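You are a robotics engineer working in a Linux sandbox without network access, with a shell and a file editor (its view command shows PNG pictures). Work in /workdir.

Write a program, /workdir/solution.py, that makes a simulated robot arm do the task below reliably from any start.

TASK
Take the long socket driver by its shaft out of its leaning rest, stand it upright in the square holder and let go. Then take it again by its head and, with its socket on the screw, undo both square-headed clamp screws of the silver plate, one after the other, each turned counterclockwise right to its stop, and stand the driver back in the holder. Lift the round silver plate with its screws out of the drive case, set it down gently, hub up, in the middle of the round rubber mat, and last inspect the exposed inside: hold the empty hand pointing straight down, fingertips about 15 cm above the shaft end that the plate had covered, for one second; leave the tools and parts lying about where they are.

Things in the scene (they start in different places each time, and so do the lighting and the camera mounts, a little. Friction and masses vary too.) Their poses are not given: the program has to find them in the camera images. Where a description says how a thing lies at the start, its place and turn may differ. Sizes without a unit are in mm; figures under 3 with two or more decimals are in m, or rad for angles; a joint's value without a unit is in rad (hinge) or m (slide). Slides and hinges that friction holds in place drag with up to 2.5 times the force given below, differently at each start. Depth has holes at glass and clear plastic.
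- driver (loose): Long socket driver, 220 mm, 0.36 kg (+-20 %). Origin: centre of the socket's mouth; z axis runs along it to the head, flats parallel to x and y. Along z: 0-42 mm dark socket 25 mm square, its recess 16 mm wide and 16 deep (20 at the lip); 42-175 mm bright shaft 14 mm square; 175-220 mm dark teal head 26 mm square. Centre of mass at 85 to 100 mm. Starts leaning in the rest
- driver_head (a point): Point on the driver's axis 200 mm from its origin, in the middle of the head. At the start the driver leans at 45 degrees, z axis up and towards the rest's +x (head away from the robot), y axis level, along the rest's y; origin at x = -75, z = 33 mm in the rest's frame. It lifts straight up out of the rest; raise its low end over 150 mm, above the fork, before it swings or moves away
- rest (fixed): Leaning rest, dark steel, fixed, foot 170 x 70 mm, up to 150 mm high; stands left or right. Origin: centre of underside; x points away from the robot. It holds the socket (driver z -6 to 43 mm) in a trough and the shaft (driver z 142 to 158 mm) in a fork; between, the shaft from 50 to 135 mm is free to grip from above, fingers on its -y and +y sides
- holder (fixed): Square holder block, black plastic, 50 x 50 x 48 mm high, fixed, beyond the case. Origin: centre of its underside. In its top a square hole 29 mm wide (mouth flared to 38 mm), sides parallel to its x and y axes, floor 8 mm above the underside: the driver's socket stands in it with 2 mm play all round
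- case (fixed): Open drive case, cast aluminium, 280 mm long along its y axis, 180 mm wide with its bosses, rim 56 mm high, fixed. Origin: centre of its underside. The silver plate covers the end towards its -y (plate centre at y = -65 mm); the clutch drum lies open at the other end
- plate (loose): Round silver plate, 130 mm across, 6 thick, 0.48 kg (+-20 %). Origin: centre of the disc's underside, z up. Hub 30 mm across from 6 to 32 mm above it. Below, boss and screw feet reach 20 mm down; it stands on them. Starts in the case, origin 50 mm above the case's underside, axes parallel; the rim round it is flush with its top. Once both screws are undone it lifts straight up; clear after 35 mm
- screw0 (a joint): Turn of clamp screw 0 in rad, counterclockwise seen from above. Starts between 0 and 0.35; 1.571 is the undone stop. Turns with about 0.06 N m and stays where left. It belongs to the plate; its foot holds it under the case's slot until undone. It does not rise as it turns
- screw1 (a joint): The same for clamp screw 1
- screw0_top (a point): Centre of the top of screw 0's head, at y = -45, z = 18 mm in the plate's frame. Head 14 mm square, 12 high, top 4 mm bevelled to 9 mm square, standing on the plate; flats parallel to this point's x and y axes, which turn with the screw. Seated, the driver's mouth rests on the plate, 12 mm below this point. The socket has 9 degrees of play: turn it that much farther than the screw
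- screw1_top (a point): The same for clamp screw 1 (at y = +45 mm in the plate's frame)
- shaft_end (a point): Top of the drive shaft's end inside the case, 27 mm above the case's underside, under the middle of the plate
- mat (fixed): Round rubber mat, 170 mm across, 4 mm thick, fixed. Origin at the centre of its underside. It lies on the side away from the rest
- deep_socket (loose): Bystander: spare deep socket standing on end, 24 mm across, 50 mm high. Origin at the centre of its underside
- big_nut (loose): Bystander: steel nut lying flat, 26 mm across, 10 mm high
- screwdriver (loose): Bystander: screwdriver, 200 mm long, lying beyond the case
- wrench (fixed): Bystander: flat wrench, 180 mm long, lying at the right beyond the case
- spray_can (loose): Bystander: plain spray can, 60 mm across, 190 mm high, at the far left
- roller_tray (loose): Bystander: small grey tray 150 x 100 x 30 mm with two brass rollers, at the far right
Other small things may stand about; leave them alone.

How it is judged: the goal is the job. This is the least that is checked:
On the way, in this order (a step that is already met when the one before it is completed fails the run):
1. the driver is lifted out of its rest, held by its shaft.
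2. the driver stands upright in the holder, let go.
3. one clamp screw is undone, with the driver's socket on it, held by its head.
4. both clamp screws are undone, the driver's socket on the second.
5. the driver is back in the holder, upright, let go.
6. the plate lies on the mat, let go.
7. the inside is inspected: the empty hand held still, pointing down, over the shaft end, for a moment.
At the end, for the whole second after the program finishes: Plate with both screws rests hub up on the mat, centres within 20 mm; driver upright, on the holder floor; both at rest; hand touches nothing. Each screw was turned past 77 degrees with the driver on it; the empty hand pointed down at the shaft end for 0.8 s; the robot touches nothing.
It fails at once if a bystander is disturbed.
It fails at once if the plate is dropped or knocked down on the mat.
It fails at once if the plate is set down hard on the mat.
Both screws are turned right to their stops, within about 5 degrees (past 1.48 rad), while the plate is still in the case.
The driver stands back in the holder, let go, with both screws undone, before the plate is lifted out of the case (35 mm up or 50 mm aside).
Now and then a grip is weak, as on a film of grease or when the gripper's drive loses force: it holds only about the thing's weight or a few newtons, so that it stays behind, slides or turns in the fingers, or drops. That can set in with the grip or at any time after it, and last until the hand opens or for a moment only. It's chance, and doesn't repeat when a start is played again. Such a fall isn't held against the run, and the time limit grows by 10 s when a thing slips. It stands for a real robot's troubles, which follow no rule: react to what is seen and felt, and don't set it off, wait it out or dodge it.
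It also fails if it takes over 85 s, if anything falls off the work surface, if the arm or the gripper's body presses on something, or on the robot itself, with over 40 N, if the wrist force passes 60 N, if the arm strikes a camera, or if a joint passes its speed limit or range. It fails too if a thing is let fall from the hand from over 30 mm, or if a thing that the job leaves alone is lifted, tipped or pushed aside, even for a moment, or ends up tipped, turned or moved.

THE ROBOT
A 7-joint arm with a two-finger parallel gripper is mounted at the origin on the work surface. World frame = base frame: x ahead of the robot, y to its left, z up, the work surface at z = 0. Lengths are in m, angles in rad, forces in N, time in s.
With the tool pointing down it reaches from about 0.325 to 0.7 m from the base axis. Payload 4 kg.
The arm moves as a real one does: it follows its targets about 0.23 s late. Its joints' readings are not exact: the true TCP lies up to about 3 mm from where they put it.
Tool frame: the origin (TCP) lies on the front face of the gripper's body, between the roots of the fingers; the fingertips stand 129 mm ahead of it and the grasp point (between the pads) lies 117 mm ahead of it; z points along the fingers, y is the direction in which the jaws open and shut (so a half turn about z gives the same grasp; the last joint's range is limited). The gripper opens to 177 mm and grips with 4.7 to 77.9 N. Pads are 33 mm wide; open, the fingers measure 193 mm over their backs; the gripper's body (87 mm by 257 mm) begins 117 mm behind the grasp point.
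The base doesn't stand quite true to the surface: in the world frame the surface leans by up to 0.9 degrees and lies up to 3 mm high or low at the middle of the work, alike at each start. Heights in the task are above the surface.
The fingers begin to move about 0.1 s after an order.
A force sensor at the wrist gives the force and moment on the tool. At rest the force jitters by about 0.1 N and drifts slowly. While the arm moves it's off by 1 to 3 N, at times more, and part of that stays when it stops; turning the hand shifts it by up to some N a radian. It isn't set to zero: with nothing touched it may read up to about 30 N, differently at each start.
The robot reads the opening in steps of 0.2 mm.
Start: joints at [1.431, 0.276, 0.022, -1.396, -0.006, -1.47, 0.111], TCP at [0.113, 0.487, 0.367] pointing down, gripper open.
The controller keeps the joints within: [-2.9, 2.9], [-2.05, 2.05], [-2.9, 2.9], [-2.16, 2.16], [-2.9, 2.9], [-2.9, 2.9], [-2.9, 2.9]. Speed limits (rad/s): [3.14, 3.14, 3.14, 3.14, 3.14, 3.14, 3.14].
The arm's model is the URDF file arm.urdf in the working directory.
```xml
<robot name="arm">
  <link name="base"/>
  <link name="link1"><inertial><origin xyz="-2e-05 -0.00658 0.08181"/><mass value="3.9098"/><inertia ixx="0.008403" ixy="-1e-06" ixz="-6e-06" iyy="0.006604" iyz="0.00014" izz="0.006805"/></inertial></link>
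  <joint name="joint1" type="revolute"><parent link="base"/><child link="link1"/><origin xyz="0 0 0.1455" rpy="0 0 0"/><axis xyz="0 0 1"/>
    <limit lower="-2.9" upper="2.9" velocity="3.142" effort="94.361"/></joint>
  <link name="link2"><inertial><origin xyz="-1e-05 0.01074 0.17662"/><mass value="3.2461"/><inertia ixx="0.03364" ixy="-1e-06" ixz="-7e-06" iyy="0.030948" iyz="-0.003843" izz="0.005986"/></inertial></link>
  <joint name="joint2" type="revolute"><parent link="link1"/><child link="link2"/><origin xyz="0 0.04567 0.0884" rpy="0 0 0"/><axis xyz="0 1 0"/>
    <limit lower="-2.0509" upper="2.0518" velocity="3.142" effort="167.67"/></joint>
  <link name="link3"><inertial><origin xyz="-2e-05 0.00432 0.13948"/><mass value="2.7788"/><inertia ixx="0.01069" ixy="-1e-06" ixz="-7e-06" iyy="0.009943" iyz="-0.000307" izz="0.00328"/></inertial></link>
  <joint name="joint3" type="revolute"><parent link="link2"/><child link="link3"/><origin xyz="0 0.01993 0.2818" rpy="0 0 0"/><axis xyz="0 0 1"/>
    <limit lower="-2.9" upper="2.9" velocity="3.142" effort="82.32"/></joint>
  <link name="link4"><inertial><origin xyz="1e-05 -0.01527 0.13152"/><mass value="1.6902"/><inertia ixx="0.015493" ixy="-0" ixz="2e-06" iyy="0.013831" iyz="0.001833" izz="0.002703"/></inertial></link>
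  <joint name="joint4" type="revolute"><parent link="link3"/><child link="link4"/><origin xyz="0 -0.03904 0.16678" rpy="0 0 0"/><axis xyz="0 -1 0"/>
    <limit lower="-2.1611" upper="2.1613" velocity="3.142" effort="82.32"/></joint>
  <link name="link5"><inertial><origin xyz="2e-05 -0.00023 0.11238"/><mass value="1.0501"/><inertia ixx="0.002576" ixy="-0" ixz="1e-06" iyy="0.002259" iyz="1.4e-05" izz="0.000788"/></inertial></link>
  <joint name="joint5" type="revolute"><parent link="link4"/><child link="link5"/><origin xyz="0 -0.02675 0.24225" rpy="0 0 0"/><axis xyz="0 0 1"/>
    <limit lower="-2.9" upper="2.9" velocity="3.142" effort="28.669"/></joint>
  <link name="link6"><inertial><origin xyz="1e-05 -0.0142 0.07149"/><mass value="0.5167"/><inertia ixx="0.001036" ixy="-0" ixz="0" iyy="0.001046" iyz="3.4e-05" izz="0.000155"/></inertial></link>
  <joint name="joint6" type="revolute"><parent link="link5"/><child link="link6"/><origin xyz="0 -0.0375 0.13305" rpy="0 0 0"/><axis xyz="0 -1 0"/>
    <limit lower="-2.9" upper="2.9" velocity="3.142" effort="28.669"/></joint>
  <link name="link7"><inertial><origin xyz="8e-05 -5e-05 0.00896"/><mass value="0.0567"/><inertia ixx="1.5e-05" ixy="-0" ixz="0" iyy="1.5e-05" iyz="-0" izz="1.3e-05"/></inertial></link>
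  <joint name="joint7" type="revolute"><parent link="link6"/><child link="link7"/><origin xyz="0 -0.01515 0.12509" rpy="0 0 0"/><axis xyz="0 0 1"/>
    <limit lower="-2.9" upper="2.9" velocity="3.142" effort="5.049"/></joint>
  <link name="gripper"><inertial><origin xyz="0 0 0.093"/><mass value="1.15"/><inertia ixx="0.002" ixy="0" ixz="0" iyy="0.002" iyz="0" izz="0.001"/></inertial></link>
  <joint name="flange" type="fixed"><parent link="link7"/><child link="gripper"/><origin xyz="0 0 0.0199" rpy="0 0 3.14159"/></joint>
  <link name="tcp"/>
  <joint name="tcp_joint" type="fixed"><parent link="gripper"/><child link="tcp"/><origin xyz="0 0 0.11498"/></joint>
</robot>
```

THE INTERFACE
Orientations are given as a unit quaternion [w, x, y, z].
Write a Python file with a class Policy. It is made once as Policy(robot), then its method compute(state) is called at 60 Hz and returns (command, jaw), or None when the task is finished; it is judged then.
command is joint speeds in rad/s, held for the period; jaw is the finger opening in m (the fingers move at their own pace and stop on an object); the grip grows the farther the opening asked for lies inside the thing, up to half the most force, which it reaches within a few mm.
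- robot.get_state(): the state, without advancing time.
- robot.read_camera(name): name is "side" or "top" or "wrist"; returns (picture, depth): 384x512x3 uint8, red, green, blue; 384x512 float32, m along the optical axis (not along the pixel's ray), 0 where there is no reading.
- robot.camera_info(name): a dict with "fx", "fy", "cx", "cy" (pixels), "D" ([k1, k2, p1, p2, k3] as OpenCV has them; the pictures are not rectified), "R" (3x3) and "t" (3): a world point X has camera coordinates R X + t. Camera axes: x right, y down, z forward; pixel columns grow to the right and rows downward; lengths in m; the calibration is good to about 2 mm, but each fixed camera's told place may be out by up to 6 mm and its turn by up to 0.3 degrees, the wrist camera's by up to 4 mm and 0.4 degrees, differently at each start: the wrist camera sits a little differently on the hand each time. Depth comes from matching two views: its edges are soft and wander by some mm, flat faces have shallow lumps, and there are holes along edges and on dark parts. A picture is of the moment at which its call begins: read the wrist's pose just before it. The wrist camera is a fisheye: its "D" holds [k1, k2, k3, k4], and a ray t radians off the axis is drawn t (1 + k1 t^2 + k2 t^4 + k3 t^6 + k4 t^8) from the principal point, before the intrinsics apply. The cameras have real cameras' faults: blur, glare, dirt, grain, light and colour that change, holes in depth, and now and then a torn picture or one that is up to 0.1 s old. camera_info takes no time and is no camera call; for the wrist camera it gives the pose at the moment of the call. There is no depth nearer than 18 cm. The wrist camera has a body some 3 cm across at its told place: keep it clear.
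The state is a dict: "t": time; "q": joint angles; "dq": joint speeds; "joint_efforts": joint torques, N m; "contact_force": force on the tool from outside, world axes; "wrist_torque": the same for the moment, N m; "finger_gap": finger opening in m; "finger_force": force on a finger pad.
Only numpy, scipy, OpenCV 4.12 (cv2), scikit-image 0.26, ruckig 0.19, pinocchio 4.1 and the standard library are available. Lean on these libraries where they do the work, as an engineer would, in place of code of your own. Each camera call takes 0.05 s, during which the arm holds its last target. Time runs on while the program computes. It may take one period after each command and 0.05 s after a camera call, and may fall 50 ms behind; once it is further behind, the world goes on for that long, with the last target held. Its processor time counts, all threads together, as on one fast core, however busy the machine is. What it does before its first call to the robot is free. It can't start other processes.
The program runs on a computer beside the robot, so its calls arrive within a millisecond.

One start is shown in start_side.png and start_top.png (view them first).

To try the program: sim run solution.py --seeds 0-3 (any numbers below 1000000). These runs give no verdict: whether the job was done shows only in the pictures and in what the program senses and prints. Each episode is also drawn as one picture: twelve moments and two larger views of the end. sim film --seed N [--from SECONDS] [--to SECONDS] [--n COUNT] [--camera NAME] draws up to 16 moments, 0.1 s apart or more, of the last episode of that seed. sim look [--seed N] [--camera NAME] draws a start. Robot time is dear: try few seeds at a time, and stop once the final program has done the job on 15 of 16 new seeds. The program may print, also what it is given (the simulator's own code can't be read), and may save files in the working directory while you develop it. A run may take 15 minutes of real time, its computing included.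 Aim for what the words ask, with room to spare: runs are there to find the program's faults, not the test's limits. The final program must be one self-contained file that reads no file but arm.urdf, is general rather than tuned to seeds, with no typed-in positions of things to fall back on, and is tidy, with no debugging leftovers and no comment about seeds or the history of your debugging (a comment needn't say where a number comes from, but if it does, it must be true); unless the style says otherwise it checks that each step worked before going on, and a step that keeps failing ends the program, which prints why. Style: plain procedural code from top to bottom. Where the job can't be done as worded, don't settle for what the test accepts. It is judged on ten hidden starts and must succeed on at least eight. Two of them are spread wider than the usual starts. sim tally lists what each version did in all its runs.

View /workdir/start_side.png

View /workdir/start_top.png

```bash
cd /workdir; ls -la; sim --help; sim run --help; sim look --help; sim film --help; nproc; python3 -V; which python
```

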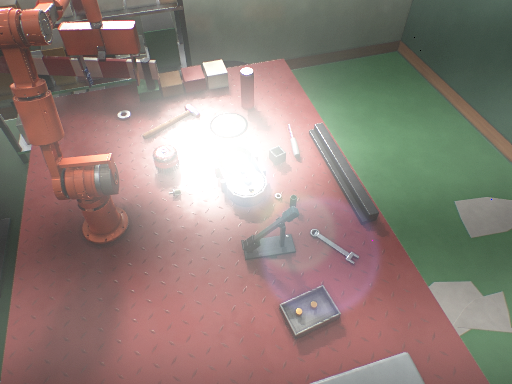

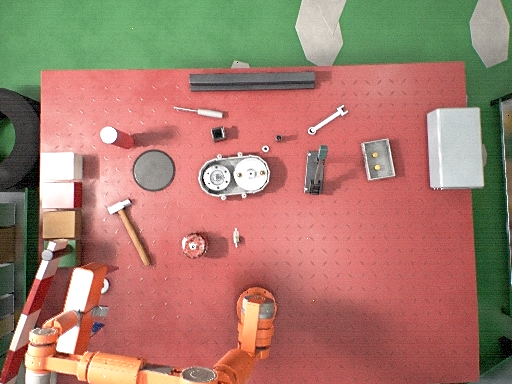

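```text
total 636
drwxr-xr-x  3 agent agent   4096 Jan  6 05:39 .
drwxr-xr-x 23 root  root    4096 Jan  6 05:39 ..
-rw-r--r--  1 agent agent   3474 Jan  1  1970 arm.urdf
drwxr-xr-x  2 agent agent   4096 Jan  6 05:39 pics
-rw-r--r--  1 agent agent 256106 Jan  1  1970 start_side.png
-rw-r--r--  1 agent agent 376367 Jan  1  1970 start_top.png
usage: sim [-h] {run,look,film,tally} ...

positional arguments:
  {run,look,film,tally}

options:
  -h, --help            show this help message and exit
usage: sim run [-h] [--seeds SEEDS] [--film] program

positional arguments:
  program

options:
  -h, --help     show this help message and exit
  --seeds SEEDS
  --film
usage: sim look [-h] [--seed SEED] [--camera CAMERA]

options:
  -h, --help       show this help message and exit
  --seed SEED
  --camera CAMERA
usage: sim film [-h] [--seed SEED] [--from START] [--to STOP] [--n N]
                [--camera CAMERA]

options:
  -h, --help       show this help message and exit
  --seed SEED
  --from START
  --to STOP
  --n N
  --camera CAMERA
4
Python 3.13.15
/bin/python
```

```bash
cd /workdir; cat arm.urdf | head -5; for s in 1 2 3; do sim look --seed $s; done; sim look --seed 1 --camera wrist; ls pics; sim tally; python -c "import matplotlib; print(matplotlib.__version__)"; pip list 2>/dev/null
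```

```text
<robot name="arm">
  <link name="base"/>
  <link name="link1"><inertial><origin xyz="-2e-05 -0.00658 0.08181"/><mass value="3.9098"/><inertia ixx="0.008403" ixy="-1e-06" ixz="-6e-06" iyy="0.006604" iyz="0.00014" izz="0.006805"/></inertial></link>
  <joint name="joint1" type="revolute"><parent link="base"/><child link="link1"/><origin xyz="0 0 0.1455" rpy="0 0 0"/><axis xyz="0 0 1"/>
    <limit lower="-2.9" upper="2.9" velocity="3.142" effort="94.361"/></joint>
picture: /workdir/pics/look_1.png
picture: /workdir/pics/look_2.png
picture: /workdir/pics/look_3.png
picture: /workdir/pics/look_4.png
look_1.png
look_2.png
look_3.png
look_4.png
no runs yet
Traceback (most recent call last):
  File "<string>", line 1, in <module>
    import matplotlib; print(matplotlib.__version__)
    ^^^^^^^^^^^^^^^^^
ModuleNotFoundError: No module named 'matplotlib'
```

View /workdir/pics/look_1.png

View /workdir/pics/look_2.png

View /workdir/pics/look_4.png

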